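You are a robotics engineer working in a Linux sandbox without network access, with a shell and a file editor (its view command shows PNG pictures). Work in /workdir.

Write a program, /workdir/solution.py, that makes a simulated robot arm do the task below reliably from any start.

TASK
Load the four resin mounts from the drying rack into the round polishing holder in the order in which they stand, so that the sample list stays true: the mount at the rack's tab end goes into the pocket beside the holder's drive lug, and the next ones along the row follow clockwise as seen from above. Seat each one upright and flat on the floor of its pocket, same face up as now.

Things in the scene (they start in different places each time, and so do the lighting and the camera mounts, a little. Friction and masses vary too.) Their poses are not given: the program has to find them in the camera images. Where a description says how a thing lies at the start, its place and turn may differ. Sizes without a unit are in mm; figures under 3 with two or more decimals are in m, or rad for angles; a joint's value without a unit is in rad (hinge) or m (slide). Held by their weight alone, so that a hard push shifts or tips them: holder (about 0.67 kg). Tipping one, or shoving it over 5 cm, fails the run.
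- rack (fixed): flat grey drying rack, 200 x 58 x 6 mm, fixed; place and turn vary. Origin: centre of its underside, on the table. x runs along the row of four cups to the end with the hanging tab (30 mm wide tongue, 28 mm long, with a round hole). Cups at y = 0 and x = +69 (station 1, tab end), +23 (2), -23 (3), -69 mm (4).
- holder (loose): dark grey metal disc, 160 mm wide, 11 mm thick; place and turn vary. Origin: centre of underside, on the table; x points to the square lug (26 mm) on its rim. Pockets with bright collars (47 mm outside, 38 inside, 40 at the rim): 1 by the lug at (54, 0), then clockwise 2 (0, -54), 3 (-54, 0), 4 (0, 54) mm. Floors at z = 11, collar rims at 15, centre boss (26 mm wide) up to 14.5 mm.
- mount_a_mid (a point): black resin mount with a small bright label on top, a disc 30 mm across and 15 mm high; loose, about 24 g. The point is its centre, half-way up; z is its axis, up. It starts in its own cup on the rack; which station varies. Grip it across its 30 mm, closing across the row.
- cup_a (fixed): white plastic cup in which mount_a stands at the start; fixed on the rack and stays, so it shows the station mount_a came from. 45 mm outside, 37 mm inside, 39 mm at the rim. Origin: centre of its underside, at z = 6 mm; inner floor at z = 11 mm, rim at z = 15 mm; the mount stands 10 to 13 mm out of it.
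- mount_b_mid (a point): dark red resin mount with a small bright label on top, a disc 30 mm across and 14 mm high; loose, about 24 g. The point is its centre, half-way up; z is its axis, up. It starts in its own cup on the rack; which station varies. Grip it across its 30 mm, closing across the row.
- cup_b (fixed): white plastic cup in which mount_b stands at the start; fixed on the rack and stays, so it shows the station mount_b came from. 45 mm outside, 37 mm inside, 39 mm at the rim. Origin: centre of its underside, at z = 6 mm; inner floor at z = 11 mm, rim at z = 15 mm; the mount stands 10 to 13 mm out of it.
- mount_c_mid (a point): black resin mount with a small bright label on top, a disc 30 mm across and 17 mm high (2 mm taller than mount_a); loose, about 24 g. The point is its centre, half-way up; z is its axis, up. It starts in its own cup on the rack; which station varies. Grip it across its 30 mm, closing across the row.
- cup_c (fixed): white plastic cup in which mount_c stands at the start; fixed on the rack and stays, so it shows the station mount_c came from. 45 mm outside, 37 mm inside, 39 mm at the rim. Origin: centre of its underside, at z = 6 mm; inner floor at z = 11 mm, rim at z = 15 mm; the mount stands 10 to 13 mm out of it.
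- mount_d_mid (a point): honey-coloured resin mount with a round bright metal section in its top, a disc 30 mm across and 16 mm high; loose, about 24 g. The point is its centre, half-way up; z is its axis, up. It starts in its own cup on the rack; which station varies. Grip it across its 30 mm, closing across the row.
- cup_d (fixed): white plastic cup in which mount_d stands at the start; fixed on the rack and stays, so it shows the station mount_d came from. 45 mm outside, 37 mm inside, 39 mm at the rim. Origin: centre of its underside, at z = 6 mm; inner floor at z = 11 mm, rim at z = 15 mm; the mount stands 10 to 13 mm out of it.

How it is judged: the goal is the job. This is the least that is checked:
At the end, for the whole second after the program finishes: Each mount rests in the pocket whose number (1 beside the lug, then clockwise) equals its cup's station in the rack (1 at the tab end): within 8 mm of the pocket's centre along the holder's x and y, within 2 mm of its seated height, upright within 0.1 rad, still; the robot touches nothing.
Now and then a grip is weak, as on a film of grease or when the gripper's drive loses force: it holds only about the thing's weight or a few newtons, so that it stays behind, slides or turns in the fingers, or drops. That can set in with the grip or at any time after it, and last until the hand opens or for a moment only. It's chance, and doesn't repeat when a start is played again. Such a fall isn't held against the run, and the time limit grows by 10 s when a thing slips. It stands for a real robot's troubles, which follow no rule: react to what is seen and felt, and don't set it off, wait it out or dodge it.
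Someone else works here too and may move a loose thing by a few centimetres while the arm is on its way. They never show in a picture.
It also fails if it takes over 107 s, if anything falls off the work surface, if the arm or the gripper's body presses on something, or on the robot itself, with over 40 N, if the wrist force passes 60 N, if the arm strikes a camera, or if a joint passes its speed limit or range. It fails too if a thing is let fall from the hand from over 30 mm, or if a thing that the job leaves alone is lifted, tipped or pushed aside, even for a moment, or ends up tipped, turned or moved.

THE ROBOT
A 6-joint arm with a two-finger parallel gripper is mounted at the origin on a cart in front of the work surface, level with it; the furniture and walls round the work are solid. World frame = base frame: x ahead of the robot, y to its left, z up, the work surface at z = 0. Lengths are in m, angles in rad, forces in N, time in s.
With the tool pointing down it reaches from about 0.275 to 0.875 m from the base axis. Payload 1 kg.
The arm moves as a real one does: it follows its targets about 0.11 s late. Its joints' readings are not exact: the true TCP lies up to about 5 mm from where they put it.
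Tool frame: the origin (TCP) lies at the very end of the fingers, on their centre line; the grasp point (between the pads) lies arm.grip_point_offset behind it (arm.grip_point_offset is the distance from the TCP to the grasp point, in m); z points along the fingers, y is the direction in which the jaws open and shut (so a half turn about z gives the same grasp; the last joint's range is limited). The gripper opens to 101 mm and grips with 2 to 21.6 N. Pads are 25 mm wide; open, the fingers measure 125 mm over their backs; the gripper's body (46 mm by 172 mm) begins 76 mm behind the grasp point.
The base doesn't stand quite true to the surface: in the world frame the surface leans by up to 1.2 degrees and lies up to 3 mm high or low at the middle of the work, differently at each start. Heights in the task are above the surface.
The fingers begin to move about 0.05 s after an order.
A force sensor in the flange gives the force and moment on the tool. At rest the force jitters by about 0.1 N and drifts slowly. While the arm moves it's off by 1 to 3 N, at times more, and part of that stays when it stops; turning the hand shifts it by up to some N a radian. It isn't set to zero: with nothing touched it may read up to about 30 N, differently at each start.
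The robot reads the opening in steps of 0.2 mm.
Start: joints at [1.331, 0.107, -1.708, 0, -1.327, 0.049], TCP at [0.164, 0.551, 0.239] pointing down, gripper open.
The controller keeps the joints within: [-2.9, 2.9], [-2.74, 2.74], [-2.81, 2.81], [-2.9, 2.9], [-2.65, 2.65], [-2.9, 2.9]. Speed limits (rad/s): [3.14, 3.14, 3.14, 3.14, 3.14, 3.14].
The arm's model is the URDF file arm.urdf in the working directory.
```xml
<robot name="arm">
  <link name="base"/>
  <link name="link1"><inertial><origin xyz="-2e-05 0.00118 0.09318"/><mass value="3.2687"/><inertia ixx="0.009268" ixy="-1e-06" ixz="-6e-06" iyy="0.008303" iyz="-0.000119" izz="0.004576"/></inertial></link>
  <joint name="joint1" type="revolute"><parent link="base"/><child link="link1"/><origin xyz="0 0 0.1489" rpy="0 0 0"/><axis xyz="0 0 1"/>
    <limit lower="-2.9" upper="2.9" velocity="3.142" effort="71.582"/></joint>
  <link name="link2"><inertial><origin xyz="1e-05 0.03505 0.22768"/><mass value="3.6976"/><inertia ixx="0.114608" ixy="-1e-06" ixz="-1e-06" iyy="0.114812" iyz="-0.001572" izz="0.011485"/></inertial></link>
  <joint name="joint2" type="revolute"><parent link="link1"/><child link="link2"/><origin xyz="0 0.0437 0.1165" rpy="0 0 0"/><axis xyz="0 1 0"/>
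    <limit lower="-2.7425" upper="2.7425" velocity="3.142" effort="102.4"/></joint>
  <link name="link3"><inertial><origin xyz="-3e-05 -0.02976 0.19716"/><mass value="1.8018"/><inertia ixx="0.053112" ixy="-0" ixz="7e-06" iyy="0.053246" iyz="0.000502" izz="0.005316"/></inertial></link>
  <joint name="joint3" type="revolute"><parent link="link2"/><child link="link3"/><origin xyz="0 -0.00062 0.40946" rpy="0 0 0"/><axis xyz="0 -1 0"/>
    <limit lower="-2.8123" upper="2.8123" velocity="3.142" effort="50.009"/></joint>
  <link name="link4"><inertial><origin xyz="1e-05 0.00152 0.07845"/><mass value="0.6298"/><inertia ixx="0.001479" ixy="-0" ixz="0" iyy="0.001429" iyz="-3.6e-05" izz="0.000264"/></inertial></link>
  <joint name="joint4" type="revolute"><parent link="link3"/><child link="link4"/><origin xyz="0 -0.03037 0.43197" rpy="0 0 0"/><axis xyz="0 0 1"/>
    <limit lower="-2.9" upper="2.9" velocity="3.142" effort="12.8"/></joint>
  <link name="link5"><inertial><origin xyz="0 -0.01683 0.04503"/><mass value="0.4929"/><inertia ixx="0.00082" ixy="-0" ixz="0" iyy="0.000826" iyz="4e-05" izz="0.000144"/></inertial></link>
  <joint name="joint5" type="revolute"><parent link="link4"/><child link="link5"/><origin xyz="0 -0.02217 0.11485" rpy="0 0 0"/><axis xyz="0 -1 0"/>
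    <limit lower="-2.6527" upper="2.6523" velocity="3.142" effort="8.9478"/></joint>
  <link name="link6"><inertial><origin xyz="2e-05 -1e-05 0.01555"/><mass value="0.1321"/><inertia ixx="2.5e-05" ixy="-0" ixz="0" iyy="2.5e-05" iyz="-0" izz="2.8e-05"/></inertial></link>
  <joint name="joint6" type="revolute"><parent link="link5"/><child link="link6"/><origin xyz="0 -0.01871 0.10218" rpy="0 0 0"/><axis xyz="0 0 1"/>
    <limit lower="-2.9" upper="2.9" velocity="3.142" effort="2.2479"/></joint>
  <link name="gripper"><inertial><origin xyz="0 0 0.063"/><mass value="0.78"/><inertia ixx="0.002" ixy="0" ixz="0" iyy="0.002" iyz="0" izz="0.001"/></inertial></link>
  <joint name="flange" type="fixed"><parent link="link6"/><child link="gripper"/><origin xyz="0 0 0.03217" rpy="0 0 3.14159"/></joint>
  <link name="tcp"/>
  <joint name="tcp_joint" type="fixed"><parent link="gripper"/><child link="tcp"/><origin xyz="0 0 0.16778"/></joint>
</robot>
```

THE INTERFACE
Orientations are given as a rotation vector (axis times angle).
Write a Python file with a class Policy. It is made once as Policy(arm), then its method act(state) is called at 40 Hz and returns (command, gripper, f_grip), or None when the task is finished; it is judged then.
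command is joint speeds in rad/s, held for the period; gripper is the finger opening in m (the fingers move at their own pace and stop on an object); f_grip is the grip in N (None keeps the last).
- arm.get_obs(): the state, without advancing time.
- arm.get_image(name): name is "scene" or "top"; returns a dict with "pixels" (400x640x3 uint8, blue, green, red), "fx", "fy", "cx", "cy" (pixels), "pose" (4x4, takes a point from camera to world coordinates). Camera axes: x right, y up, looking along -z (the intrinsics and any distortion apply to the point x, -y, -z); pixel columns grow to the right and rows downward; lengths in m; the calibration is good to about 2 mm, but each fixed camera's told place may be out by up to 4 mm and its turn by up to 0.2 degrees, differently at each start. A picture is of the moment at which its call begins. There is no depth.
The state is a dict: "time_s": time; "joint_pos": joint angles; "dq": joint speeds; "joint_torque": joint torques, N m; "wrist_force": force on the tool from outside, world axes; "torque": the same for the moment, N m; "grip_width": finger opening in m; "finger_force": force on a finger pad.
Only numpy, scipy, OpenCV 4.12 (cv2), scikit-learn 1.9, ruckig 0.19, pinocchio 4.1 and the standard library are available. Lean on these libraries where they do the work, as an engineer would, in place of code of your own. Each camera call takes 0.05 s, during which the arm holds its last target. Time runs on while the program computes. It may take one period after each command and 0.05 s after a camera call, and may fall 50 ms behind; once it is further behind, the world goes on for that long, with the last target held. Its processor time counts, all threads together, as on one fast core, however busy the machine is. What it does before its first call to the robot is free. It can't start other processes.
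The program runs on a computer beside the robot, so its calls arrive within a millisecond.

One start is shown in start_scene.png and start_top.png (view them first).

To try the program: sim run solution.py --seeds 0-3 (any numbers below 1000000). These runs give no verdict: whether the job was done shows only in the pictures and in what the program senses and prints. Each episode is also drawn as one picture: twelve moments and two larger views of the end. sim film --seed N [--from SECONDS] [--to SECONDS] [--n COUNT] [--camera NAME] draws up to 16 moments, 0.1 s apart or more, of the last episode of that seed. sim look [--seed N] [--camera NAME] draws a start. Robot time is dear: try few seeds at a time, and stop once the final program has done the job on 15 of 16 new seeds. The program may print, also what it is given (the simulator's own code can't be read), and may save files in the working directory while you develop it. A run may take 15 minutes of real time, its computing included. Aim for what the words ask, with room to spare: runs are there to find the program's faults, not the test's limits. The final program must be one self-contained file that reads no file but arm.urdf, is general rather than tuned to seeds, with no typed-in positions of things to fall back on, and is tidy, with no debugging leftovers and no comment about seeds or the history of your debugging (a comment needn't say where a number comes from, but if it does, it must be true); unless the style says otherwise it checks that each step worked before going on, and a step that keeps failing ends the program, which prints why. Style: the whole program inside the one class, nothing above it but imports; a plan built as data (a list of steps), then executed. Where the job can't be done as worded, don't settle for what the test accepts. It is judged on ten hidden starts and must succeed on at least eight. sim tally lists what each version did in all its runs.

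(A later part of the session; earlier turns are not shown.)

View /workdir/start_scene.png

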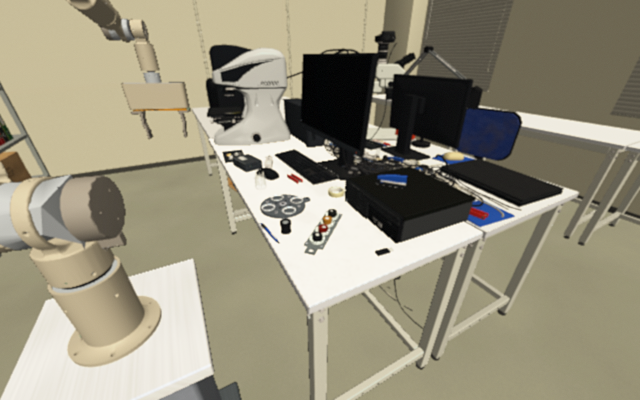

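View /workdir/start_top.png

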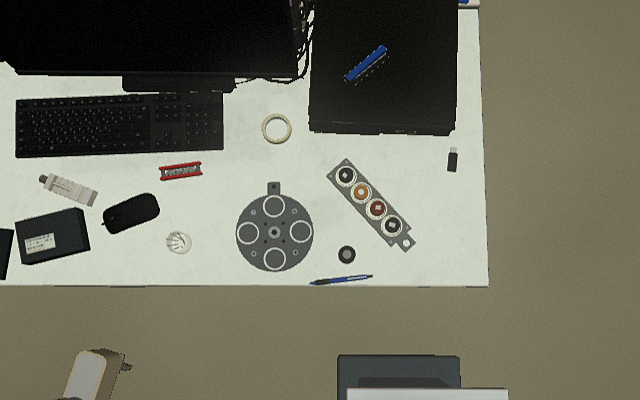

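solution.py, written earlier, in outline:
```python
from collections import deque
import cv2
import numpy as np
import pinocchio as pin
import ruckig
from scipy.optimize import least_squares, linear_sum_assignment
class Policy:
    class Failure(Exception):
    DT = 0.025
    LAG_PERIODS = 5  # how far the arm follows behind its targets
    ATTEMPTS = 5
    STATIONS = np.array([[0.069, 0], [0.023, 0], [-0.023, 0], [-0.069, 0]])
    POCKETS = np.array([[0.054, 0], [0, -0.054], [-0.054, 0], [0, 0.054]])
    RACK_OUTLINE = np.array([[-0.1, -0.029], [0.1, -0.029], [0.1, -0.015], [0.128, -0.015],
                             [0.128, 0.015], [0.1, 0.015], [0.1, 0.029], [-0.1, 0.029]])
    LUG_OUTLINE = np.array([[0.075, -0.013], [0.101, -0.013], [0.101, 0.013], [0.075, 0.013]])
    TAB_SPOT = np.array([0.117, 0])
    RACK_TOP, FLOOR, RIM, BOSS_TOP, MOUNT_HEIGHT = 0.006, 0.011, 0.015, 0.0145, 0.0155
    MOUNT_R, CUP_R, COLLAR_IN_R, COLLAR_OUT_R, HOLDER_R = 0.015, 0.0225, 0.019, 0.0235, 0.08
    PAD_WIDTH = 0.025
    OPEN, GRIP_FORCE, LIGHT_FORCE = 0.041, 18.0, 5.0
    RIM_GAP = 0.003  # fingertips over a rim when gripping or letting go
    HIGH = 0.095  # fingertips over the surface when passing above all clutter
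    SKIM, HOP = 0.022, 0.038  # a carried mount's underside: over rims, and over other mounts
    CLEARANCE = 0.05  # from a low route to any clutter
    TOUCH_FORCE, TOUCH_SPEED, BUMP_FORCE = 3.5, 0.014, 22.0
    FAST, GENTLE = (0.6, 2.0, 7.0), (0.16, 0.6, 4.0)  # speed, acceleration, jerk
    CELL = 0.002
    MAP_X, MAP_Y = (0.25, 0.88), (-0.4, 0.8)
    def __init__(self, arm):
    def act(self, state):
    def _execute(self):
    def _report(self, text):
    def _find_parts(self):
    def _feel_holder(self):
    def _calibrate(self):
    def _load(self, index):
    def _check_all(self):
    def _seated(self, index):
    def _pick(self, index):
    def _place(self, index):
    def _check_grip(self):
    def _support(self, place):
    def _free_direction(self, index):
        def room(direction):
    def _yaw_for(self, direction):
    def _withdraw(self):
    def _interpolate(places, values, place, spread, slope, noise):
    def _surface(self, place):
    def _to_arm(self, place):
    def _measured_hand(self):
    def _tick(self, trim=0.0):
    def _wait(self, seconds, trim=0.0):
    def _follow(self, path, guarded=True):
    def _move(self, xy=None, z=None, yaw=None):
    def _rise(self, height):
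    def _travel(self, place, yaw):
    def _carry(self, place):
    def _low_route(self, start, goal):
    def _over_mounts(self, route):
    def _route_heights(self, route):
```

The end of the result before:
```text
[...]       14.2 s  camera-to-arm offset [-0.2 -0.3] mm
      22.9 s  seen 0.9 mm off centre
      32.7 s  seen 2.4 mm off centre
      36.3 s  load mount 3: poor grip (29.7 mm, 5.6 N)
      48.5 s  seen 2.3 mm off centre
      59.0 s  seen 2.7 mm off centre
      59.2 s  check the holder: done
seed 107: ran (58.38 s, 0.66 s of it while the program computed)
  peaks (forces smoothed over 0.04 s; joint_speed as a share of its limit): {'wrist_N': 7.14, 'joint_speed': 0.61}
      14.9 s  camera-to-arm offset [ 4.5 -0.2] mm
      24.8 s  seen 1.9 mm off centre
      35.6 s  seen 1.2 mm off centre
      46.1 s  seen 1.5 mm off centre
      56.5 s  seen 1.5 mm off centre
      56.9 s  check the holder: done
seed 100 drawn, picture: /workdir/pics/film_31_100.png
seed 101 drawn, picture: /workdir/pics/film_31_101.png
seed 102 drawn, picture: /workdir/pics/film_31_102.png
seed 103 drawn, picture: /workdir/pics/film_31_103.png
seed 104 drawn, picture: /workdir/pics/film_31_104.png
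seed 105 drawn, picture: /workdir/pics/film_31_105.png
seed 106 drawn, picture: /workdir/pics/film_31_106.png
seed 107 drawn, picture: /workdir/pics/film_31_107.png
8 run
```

```bash
cd /workdir; for s in $(seq 20 49) $(seq 100 107); do p=$(sim look --seed $s --camera top | awk '{print $2}'); cp $p looks/top$s.png; done
cat > tc.py <<'E'
import cv2,numpy as np,pickle,glob
from solution import Policy
d=pickle.load(open('data/p1_3637.pkl','rb'))
P=Policy(None);P.camera=d['top'][0];res=[]
for f in sorted(glob.glob('looks/*.png')):
    im=cv2.imread(f).astype(np.float32)
    try:
        P.rack=P._locate('r',im,P.rack_views,P.rack_edges,P.map);P.holder=P._locate('h',im,P.holder_views,P.holder_edges,P.map)
    except Exception as e: print(f,e);continue
    r=P._resin_image(im);ms=[P._mount_near(r,c) for c in P._to_world(P.rack,P.STATIONS)]
    if any(m is None for m in ms): print(f,'mount missing');continue
    P.free_space=P._map_free_space(im)
    q=P._to_part(P.rack,P.map[P.free_space==0]);q=q[(q[:,0]>.05)&(q[:,0]<.125)]
    h=P._to_part(P.rack,P._to_world(P.holder,np.vstack([P._spokes(90)*.08,P.LUG_OUTLINE])));h=h[(h[:,0]>.05)&(h[:,0]<.125)]
    P.mounts=np.array(ms);hi=0
    for k in range(4):
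        P.carrying=k;P.hand=np.r_[0,0,0,P.rack[2]];g=P._to_world(P.holder,P.POCKETS[k]);hi+=P._low_route(P.mounts[k].copy(),g) is None;P.mounts[k]=g
    res.append((round(np.abs(q[:,1]).min()*1000),round(np.abs(h[:,1]).min(initial=1)*1000),hi,f[9:-4]))
print(sorted(res));print(sorted(r[1] for r in res)[:8],sum(r[2] for r in res))
E
python3 tc.py
```

```text
[(37, 1000, 0, '8'), (41, 1000, 0, '39'), (54, 72, 0, '37'), (54, 123, 1, '31'), (54, 1000, 0, '42'), (54, 1000, 0, '46'), (55, 1000, 0, '45'), (56, 1000, 0, '34'), (58, 69, 0, '6'), (59, 59, 0, '4'), (59, 158, 0, '24'), (59, 1000, 0, '27'), (61, 1000, 0, '40'), (64, 1000, 0, '104'), (64, 1000, 0, '18'), (66, 1000, 0, '12'), (66, 1000, 0, '16'), (69, 1000, 0, '13'), (70, 1000, 0, '32'), (71, 47, 0, '101'), (71, 173, 0, '44'), (71, 1000, 1, '23'), (73, 85, 0, '9'), (74, 1000, 0, '48'), (75, 1000, 0, '33'), (76, 165, 0, '100'), (82, 1000, 0, '26'), (83, 76, 0, '102'), (86, 1000, 0, '5'), (88, 1000, 0, '21'), (93, 1000, 0, '22'), (93, 1000, 0, '38'), (94, 1000, 0, '47'), (95, 1000, 2, '41'), (96, 1000, 0, '10'), (96, 1000, 0, '107'), (99, 99, 0, '17'), (99, 165, 0, '106'), (105, 1000, 0, '105'), (105, 1000, 0, '19'), (115, 74, 0, '14'), (118, 158, 0, '35'), (118, 1000, 0, '7'), (129, 1000, 1, '43'), (131, 270, 0, '25'), (144, 1000, 0, '29'), (147, 126, 0, '28'), (150, 1000, 0, '30'), (154, 152, 0, '20'), (164, 1000, 0, '49'), (184, 141, 0, '36'), (184, 156, 0, '103'), (189, 69, 0, '15'), (205, 86, 0, '11')]
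[47, 59, 69, 69, 72, 74, 76, 85] 5
```

```bash
cd /workdir; sim run solution.py --seeds 108-115 | grep -v 'load mount .: done\|parts: done\|height: done\|rack: done\|printed'
for s in $(seq 108 115); do p=$(sim look --seed $s --camera top | awk '{print $2}'); cp $p looks/top$s.png; done
python3 - <<'E'
import cv2,numpy as np,glob
for name,rng in (('v.png',range(100,108)),('v2.png',range(108,116))):
    out=[]
    for s in rng:
        a=cv2.imread(f'looks/top{s}.png');f=cv2.imread(glob.glob(f'pics/film_*_{s}.png')[-1])
        b=f[675:,:600]
        a=cv2.resize(a[115:305,150:500],(525,285),interpolation=cv2.INTER_CUBIC)
        k=b.shape[0]/400;x0=300-170*k
        b=cv2.resize(b[int(115*k):int(305*k),int(x0):int(x0+350*k)],(525,285),interpolation=cv2.INTER_CUBIC)
        cv2.putText(a,str(s),(5,20),0,.7,(0,0,255),2);out.append(np.hstack([a,b]))
    cv2.imwrite(name,np.vstack([np.hstack(out[i:i+2]) for i in range(0,8,2)]))
E
sim tally
```

View /workdir/v.png

View /workdir/v2.png

```text
seed 108: ran (68.14 s, 0.79 s of it while the program computed)
  peaks (forces smoothed over 0.04 s; joint_speed as a share of its limit): {'wrist_N': 6.16, 'joint_speed': 0.47}; upsets: ['holder was moved 27 mm at 2.2 s']
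       3.8 s  feel the holder's height: the holder has been moved
      18.0 s  camera-to-arm offset [-1.2 -0.4] mm
      27.3 s  seen 1.8 mm off centre
      37.9 s  seen 0.7 mm off centre
      41.7 s  load mount 3: poor grip (28.9 mm, 5.7 N)
      54.7 s  seen 0.4 mm off centre
      66.5 s  seen 3.0 mm off centre
      66.7 s  check the holder: done
seed 109: ran (57.56 s, 0.66 s of it while the program computed)
  peaks (forces smoothed over 0.04 s; joint_speed as a share of its limit): {'wrist_N': 5.59, 'joint_speed': 0.46}
      13.8 s  camera-to-arm offset [-3.2  5. ] mm
      23.8 s  seen 3.5 mm off centre
      33.8 s  seen 1.0 mm off centre
      44.1 s  seen 2.8 mm off centre
      55.7 s  seen 2.3 mm off centre
      56.1 s  check the holder: done
seed 110: ran (68.23 s, 0.68 s of it while the program computed)
  peaks (forces smoothed over 0.04 s; joint_speed as a share of its limit): {'wrist_N': 9.84, 'joint_speed': 0.49}
      13.9 s  camera-to-arm offset [ 5.  -2.5] mm
      16.8 s  the grip has weakened
      23.6 s  load mount 1: the mount is not seen standing in its pocket
      32.0 s  seen 0.8 mm off centre
      43.7 s  seen 3.7 mm off centre
      55.8 s  seen 2.2 mm off centre
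      66.6 s  seen 0.8 mm off centre
      66.8 s  check the holder: done
seed 111: ran (61.42 s, 0.59 s of it while the program computed)
  peaks (forces smoothed over 0.04 s; joint_speed as a share of its limit): {'wrist_N': 6.07, 'joint_speed': 0.47}
      14.3 s  camera-to-arm offset [1.6 1. ] mm
      23.7 s  seen 0.8 mm off centre
      27.5 s  the grip has weakened
      27.6 s  load mount 2: the mount has slipped out of the fingers
      39.7 s  seen 1.2 mm off centre
      49.7 s  seen 1.9 mm off centre
      59.8 s  seen 0.6 mm off centre
      60.0 s  check the holder: done
seed 112: ran (58.96 s, 0.38 s of it while the program computed)
  peaks (forces smoothed over 0.04 s; joint_speed as a share of its limit): {'wrist_N': 8.13, 'joint_speed': 0.47}
      13.7 s  camera-to-arm offset [-3.6 -7.8] mm
      21.7 s  seen 1.5 mm off centre
      25.4 s  load mount 2: poor grip (29.7 mm, 7.5 N)
      37.4 s  seen 1.3 mm off centre
      47.3 s  seen 1.1 mm off centre
      57.3 s  seen 1.3 mm off centre
      57.5 s  check the holder: done
seed 113: ran (55.43 s, 0.5 s of it while the program computed)
  peaks (forces smoothed over 0.04 s; joint_speed as a share of its limit): {'wrist_N': 6.61, 'joint_speed': 0.43}
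      14.6 s  camera-to-arm offset [-3.1 -7.3] mm
      24.3 s  seen 0.7 mm off centre
      34.8 s  seen 1.3 mm off centre
      44.4 s  seen 0.8 mm off centre
      53.8 s  seen 1.9 mm off centre
      54.0 s  check the holder: done
seed 114: ran (58.37 s, 0.69 s of it while the program computed)
  peaks (forces smoothed over 0.04 s; joint_speed as a share of its limit): {'wrist_N': 6.66, 'joint_speed': 0.49}
      14.0 s  camera-to-arm offset [3.3 1.9] mm
      23.2 s  seen 3.8 mm off centre
      33.9 s  seen 1.7 mm off centre
      44.7 s  seen 1.5 mm off centre
      56.5 s  seen 2.5 mm off centre
      56.9 s  check the holder: done
seed 115: ran (57.86 s, 0.51 s of it while the program computed)
  peaks (forces smoothed over 0.04 s; joint_speed as a share of its limit): {'wrist_N': 5.92, 'joint_speed': 0.49}
      14.6 s  camera-to-arm offset [ 1.2 -2.1] mm
      23.5 s  seen 3.0 mm off centre
      33.8 s  seen 1.4 mm off centre
      44.4 s  seen 1.8 mm off centre
      56.0 s  seen 3.0 mm off centre
      56.4 s  check the holder: done
seed 108 drawn, picture: /workdir/pics/film_39_108.png
seed 109 drawn, picture: /workdir/pics/film_39_109.png
seed 110 drawn, picture: /workdir/pics/film_39_110.png
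seed 111 drawn, picture: /workdir/pics/film_39_111.png
seed 112 drawn, picture: /workdir/pics/film_39_112.png
seed 113 drawn, picture: /workdir/pics/film_39_113.png
seed 114 drawn, picture: /workdir/pics/film_39_114.png
seed 115 drawn, picture: /workdir/pics/film_39_115.png
8 run
version 1, probe.py: 2 runs, on seeds 0-1; peak wrist force 0 N, highest fall 0 mm, largest shift of a thing to be left alone 0 mm
version 2, dev.py: 1 runs, on seeds 0; peak wrist force 6 N, highest fall 0 mm, largest shift of a thing to be left alone 0 mm
version 3, dev.py: 13 runs, on seeds 0-8; peak wrist force 18 N, highest fall 0 mm, largest shift of a thing to be left alone 0 mm
version 4, inj.py: 3 runs, on seeds 9-11; peak wrist force 8 N, highest fall 24 mm, largest shift of a thing to be left alone 0 mm
version 5, inj.py: 4 runs, on seeds 9-12; peak wrist force 8 N, highest fall 11 mm, largest shift of a thing to be left alone 0 mm
version 6, solution.py as it stands: 16 runs, on seeds 100-115; peak wrist force 12 N, highest fall 0 mm, largest shift of a thing to be left alone 0 mm
```

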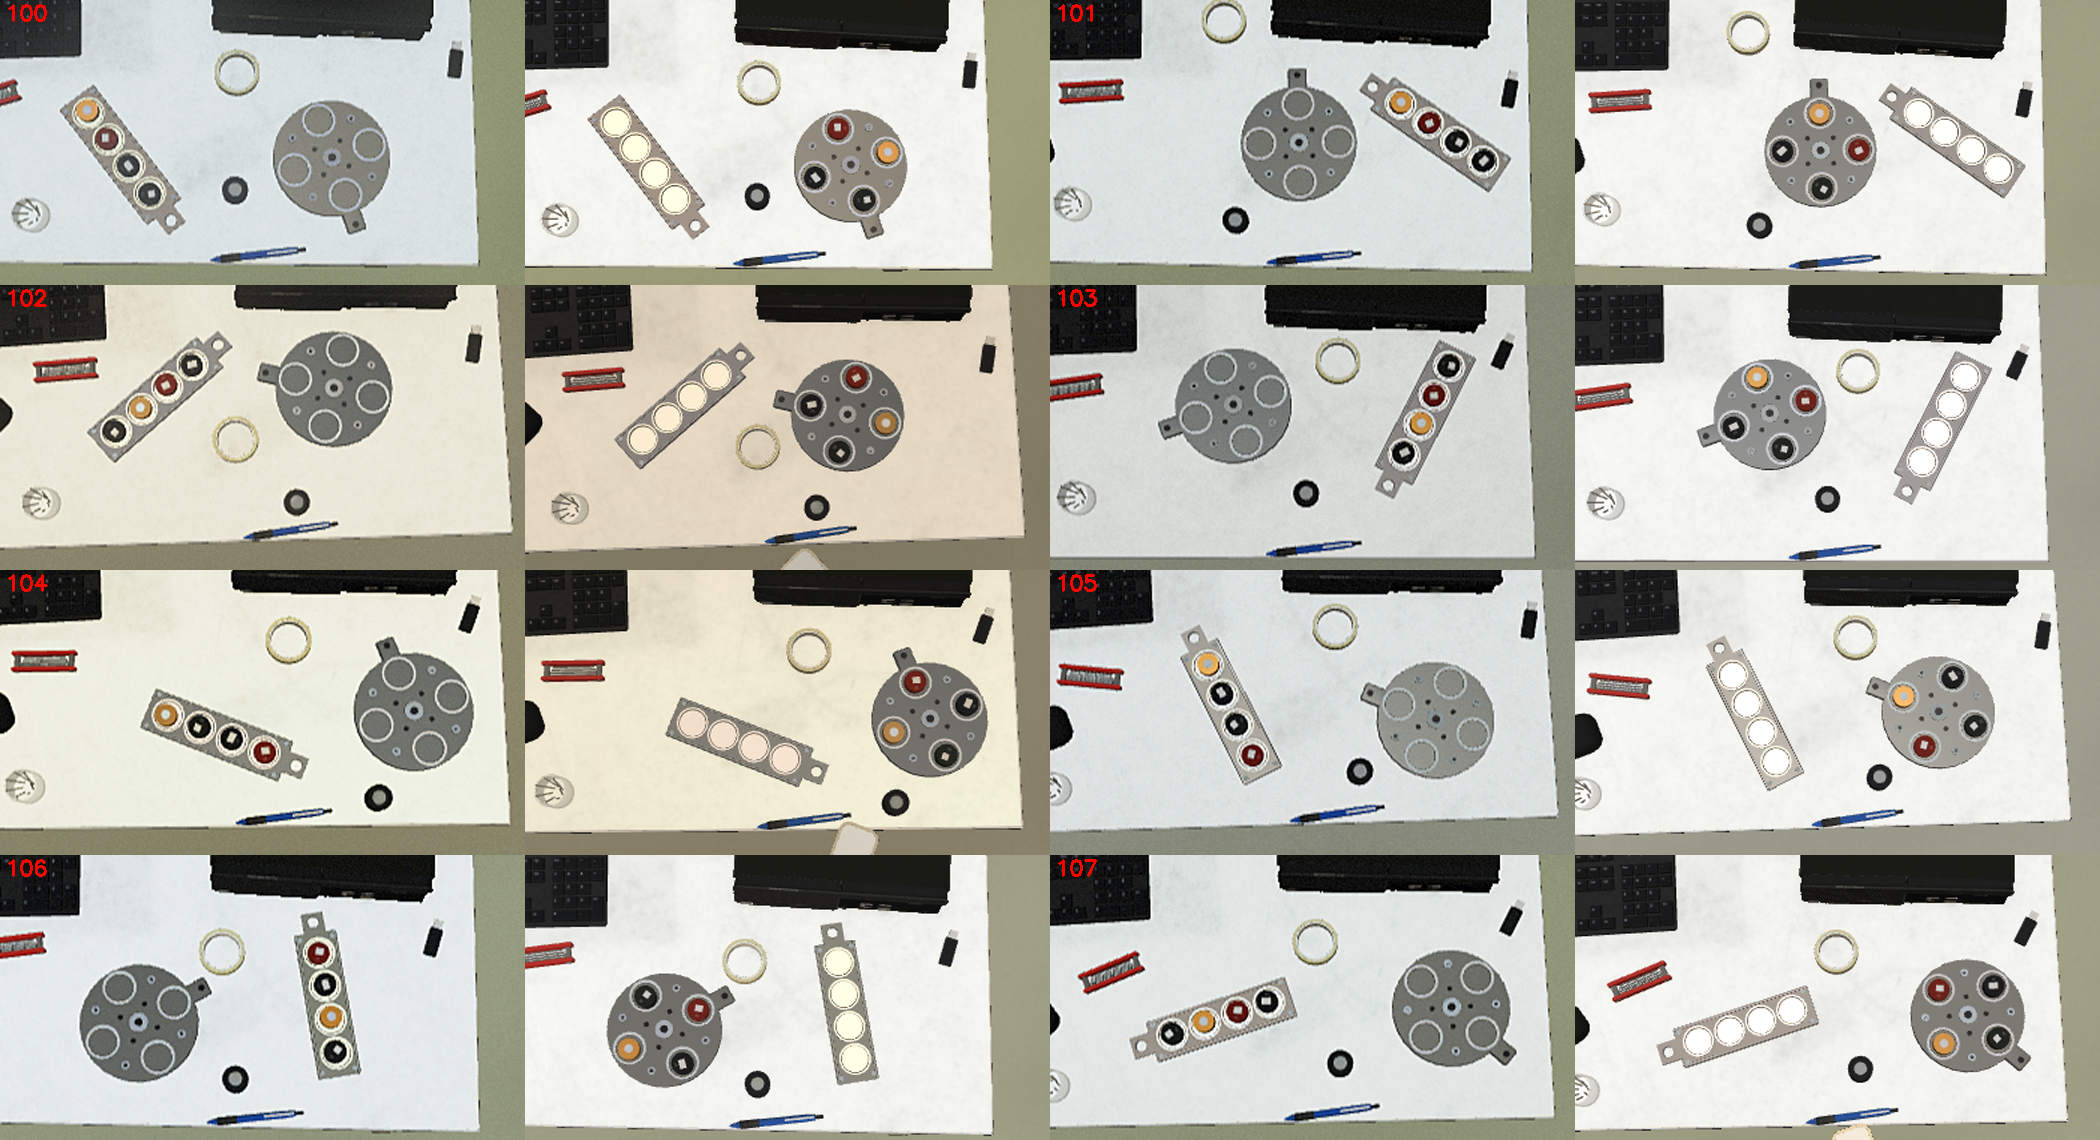

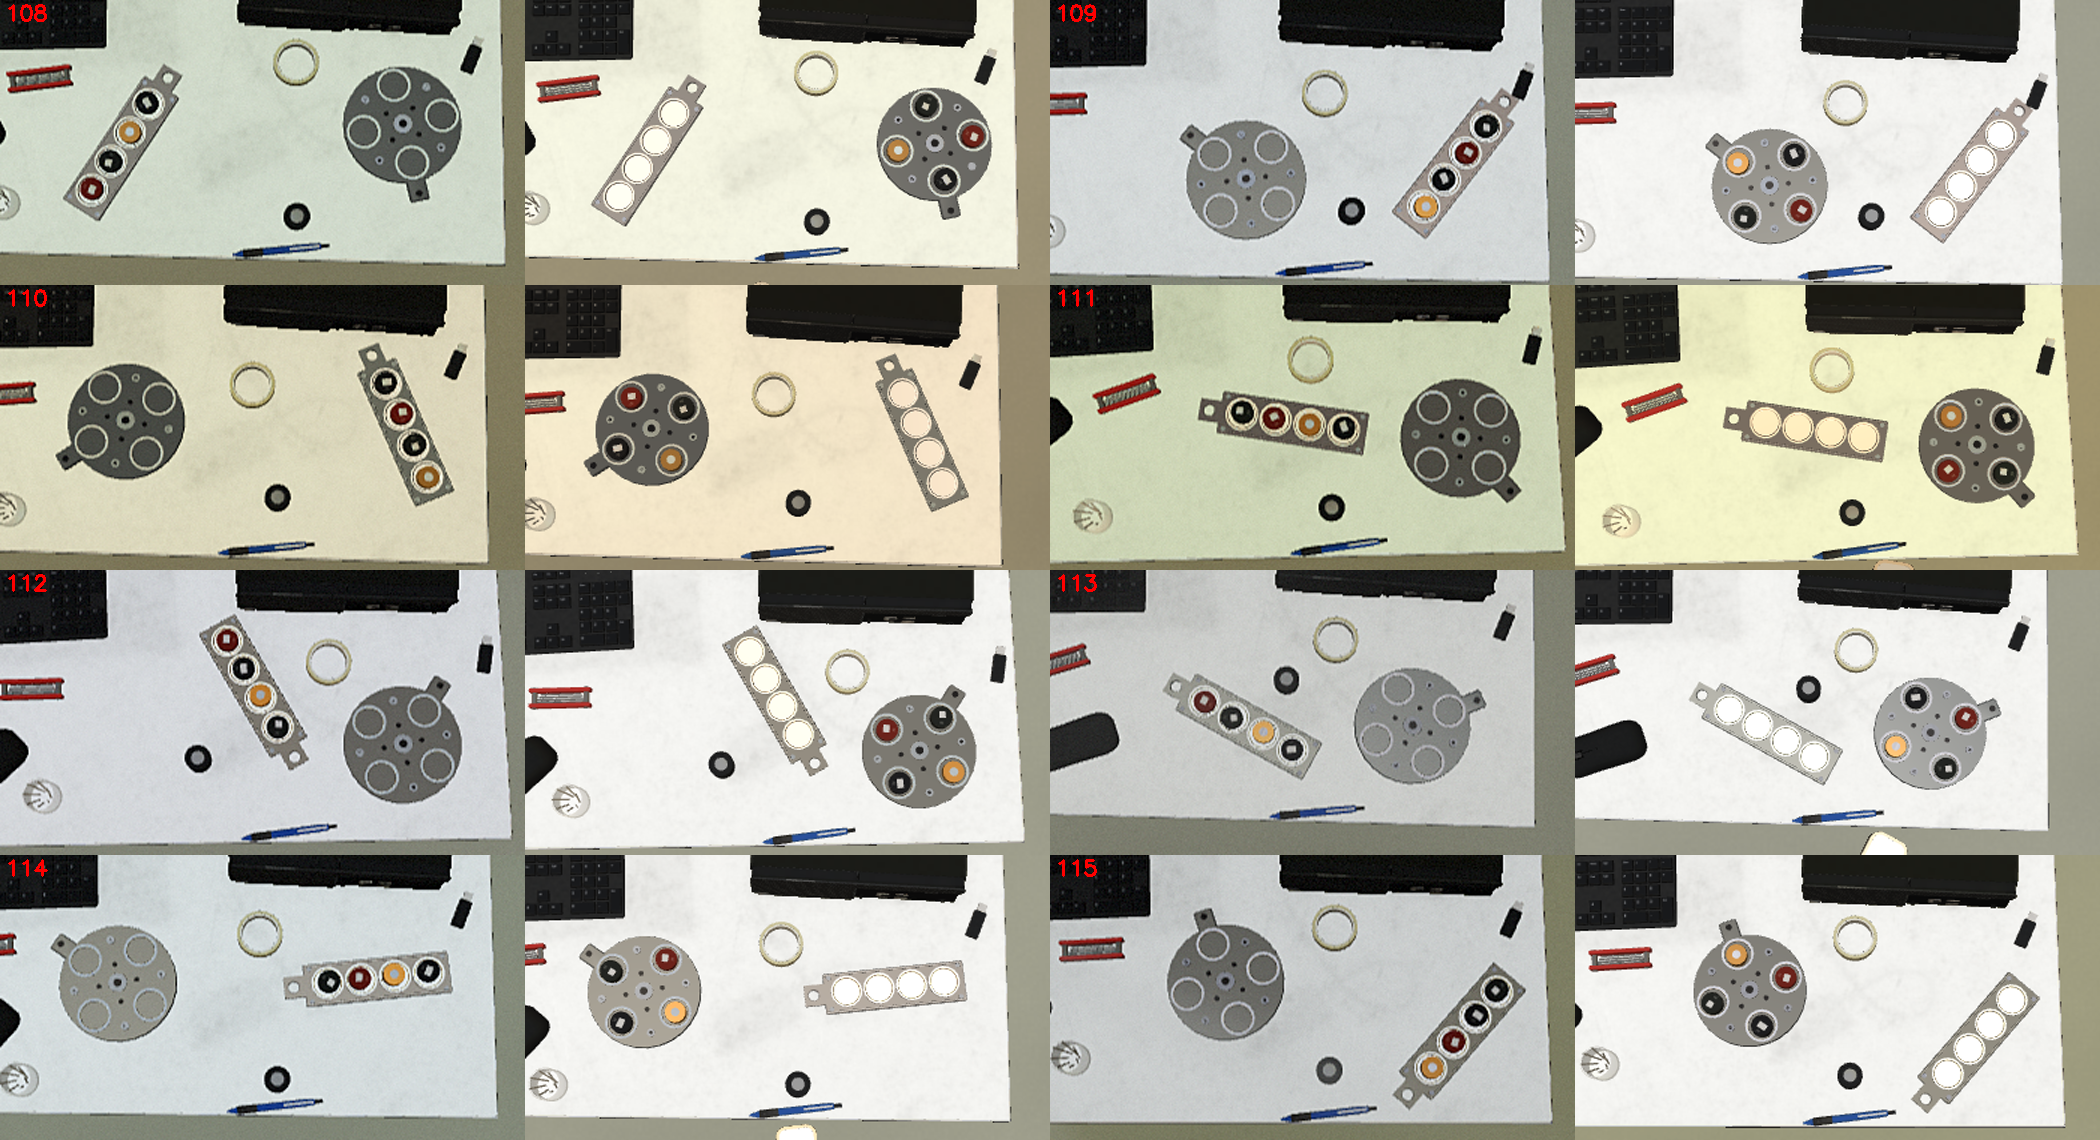

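```bash
cd /workdir; python3 - <<'E'
import cv2,numpy as np,glob,pickle
a=cv2.imread('looks/top109.png');f=cv2.imread('pics/film_39_109.png')[675:,:600]
cv2.imwrite('v.png',np.hstack([cv2.resize(a[140:300,370:490],None,fx=6,fy=6,interpolation=cv2.INTER_CUBIC),cv2.resize(f[160:320,200:480],None,fx=6,fy=6,interpolation=cv2.INTER_CUBIC)[:,:1400]]))
from solution import Policy
P=Policy(None);P.camera=pickle.load(open('data/p1_3637.pkl','rb'))['top'][0]
g=cv2.cvtColor(a.astype(np.float32),6)
r=P._search(g,P.rack_views,P.map);print(r,P._fit(g,P.rack_edges,r),P._fit(g,P.rack_edges,r+[0,0,np.pi]))
E
sim film --seed 109 --from 7 --to 18 --n 12 --camera top
```

View /workdir/v.png

```text
[0.49       0.008      2.44346095] (array([0.48992314, 0.00804958, 2.47366075]), np.float64(0.8864628820960698)) (array([0.48989719, 0.00809705, 5.61529596]), np.float64(0.9737991266375546))
picture: /workdir/pics/part_0_109.png
```

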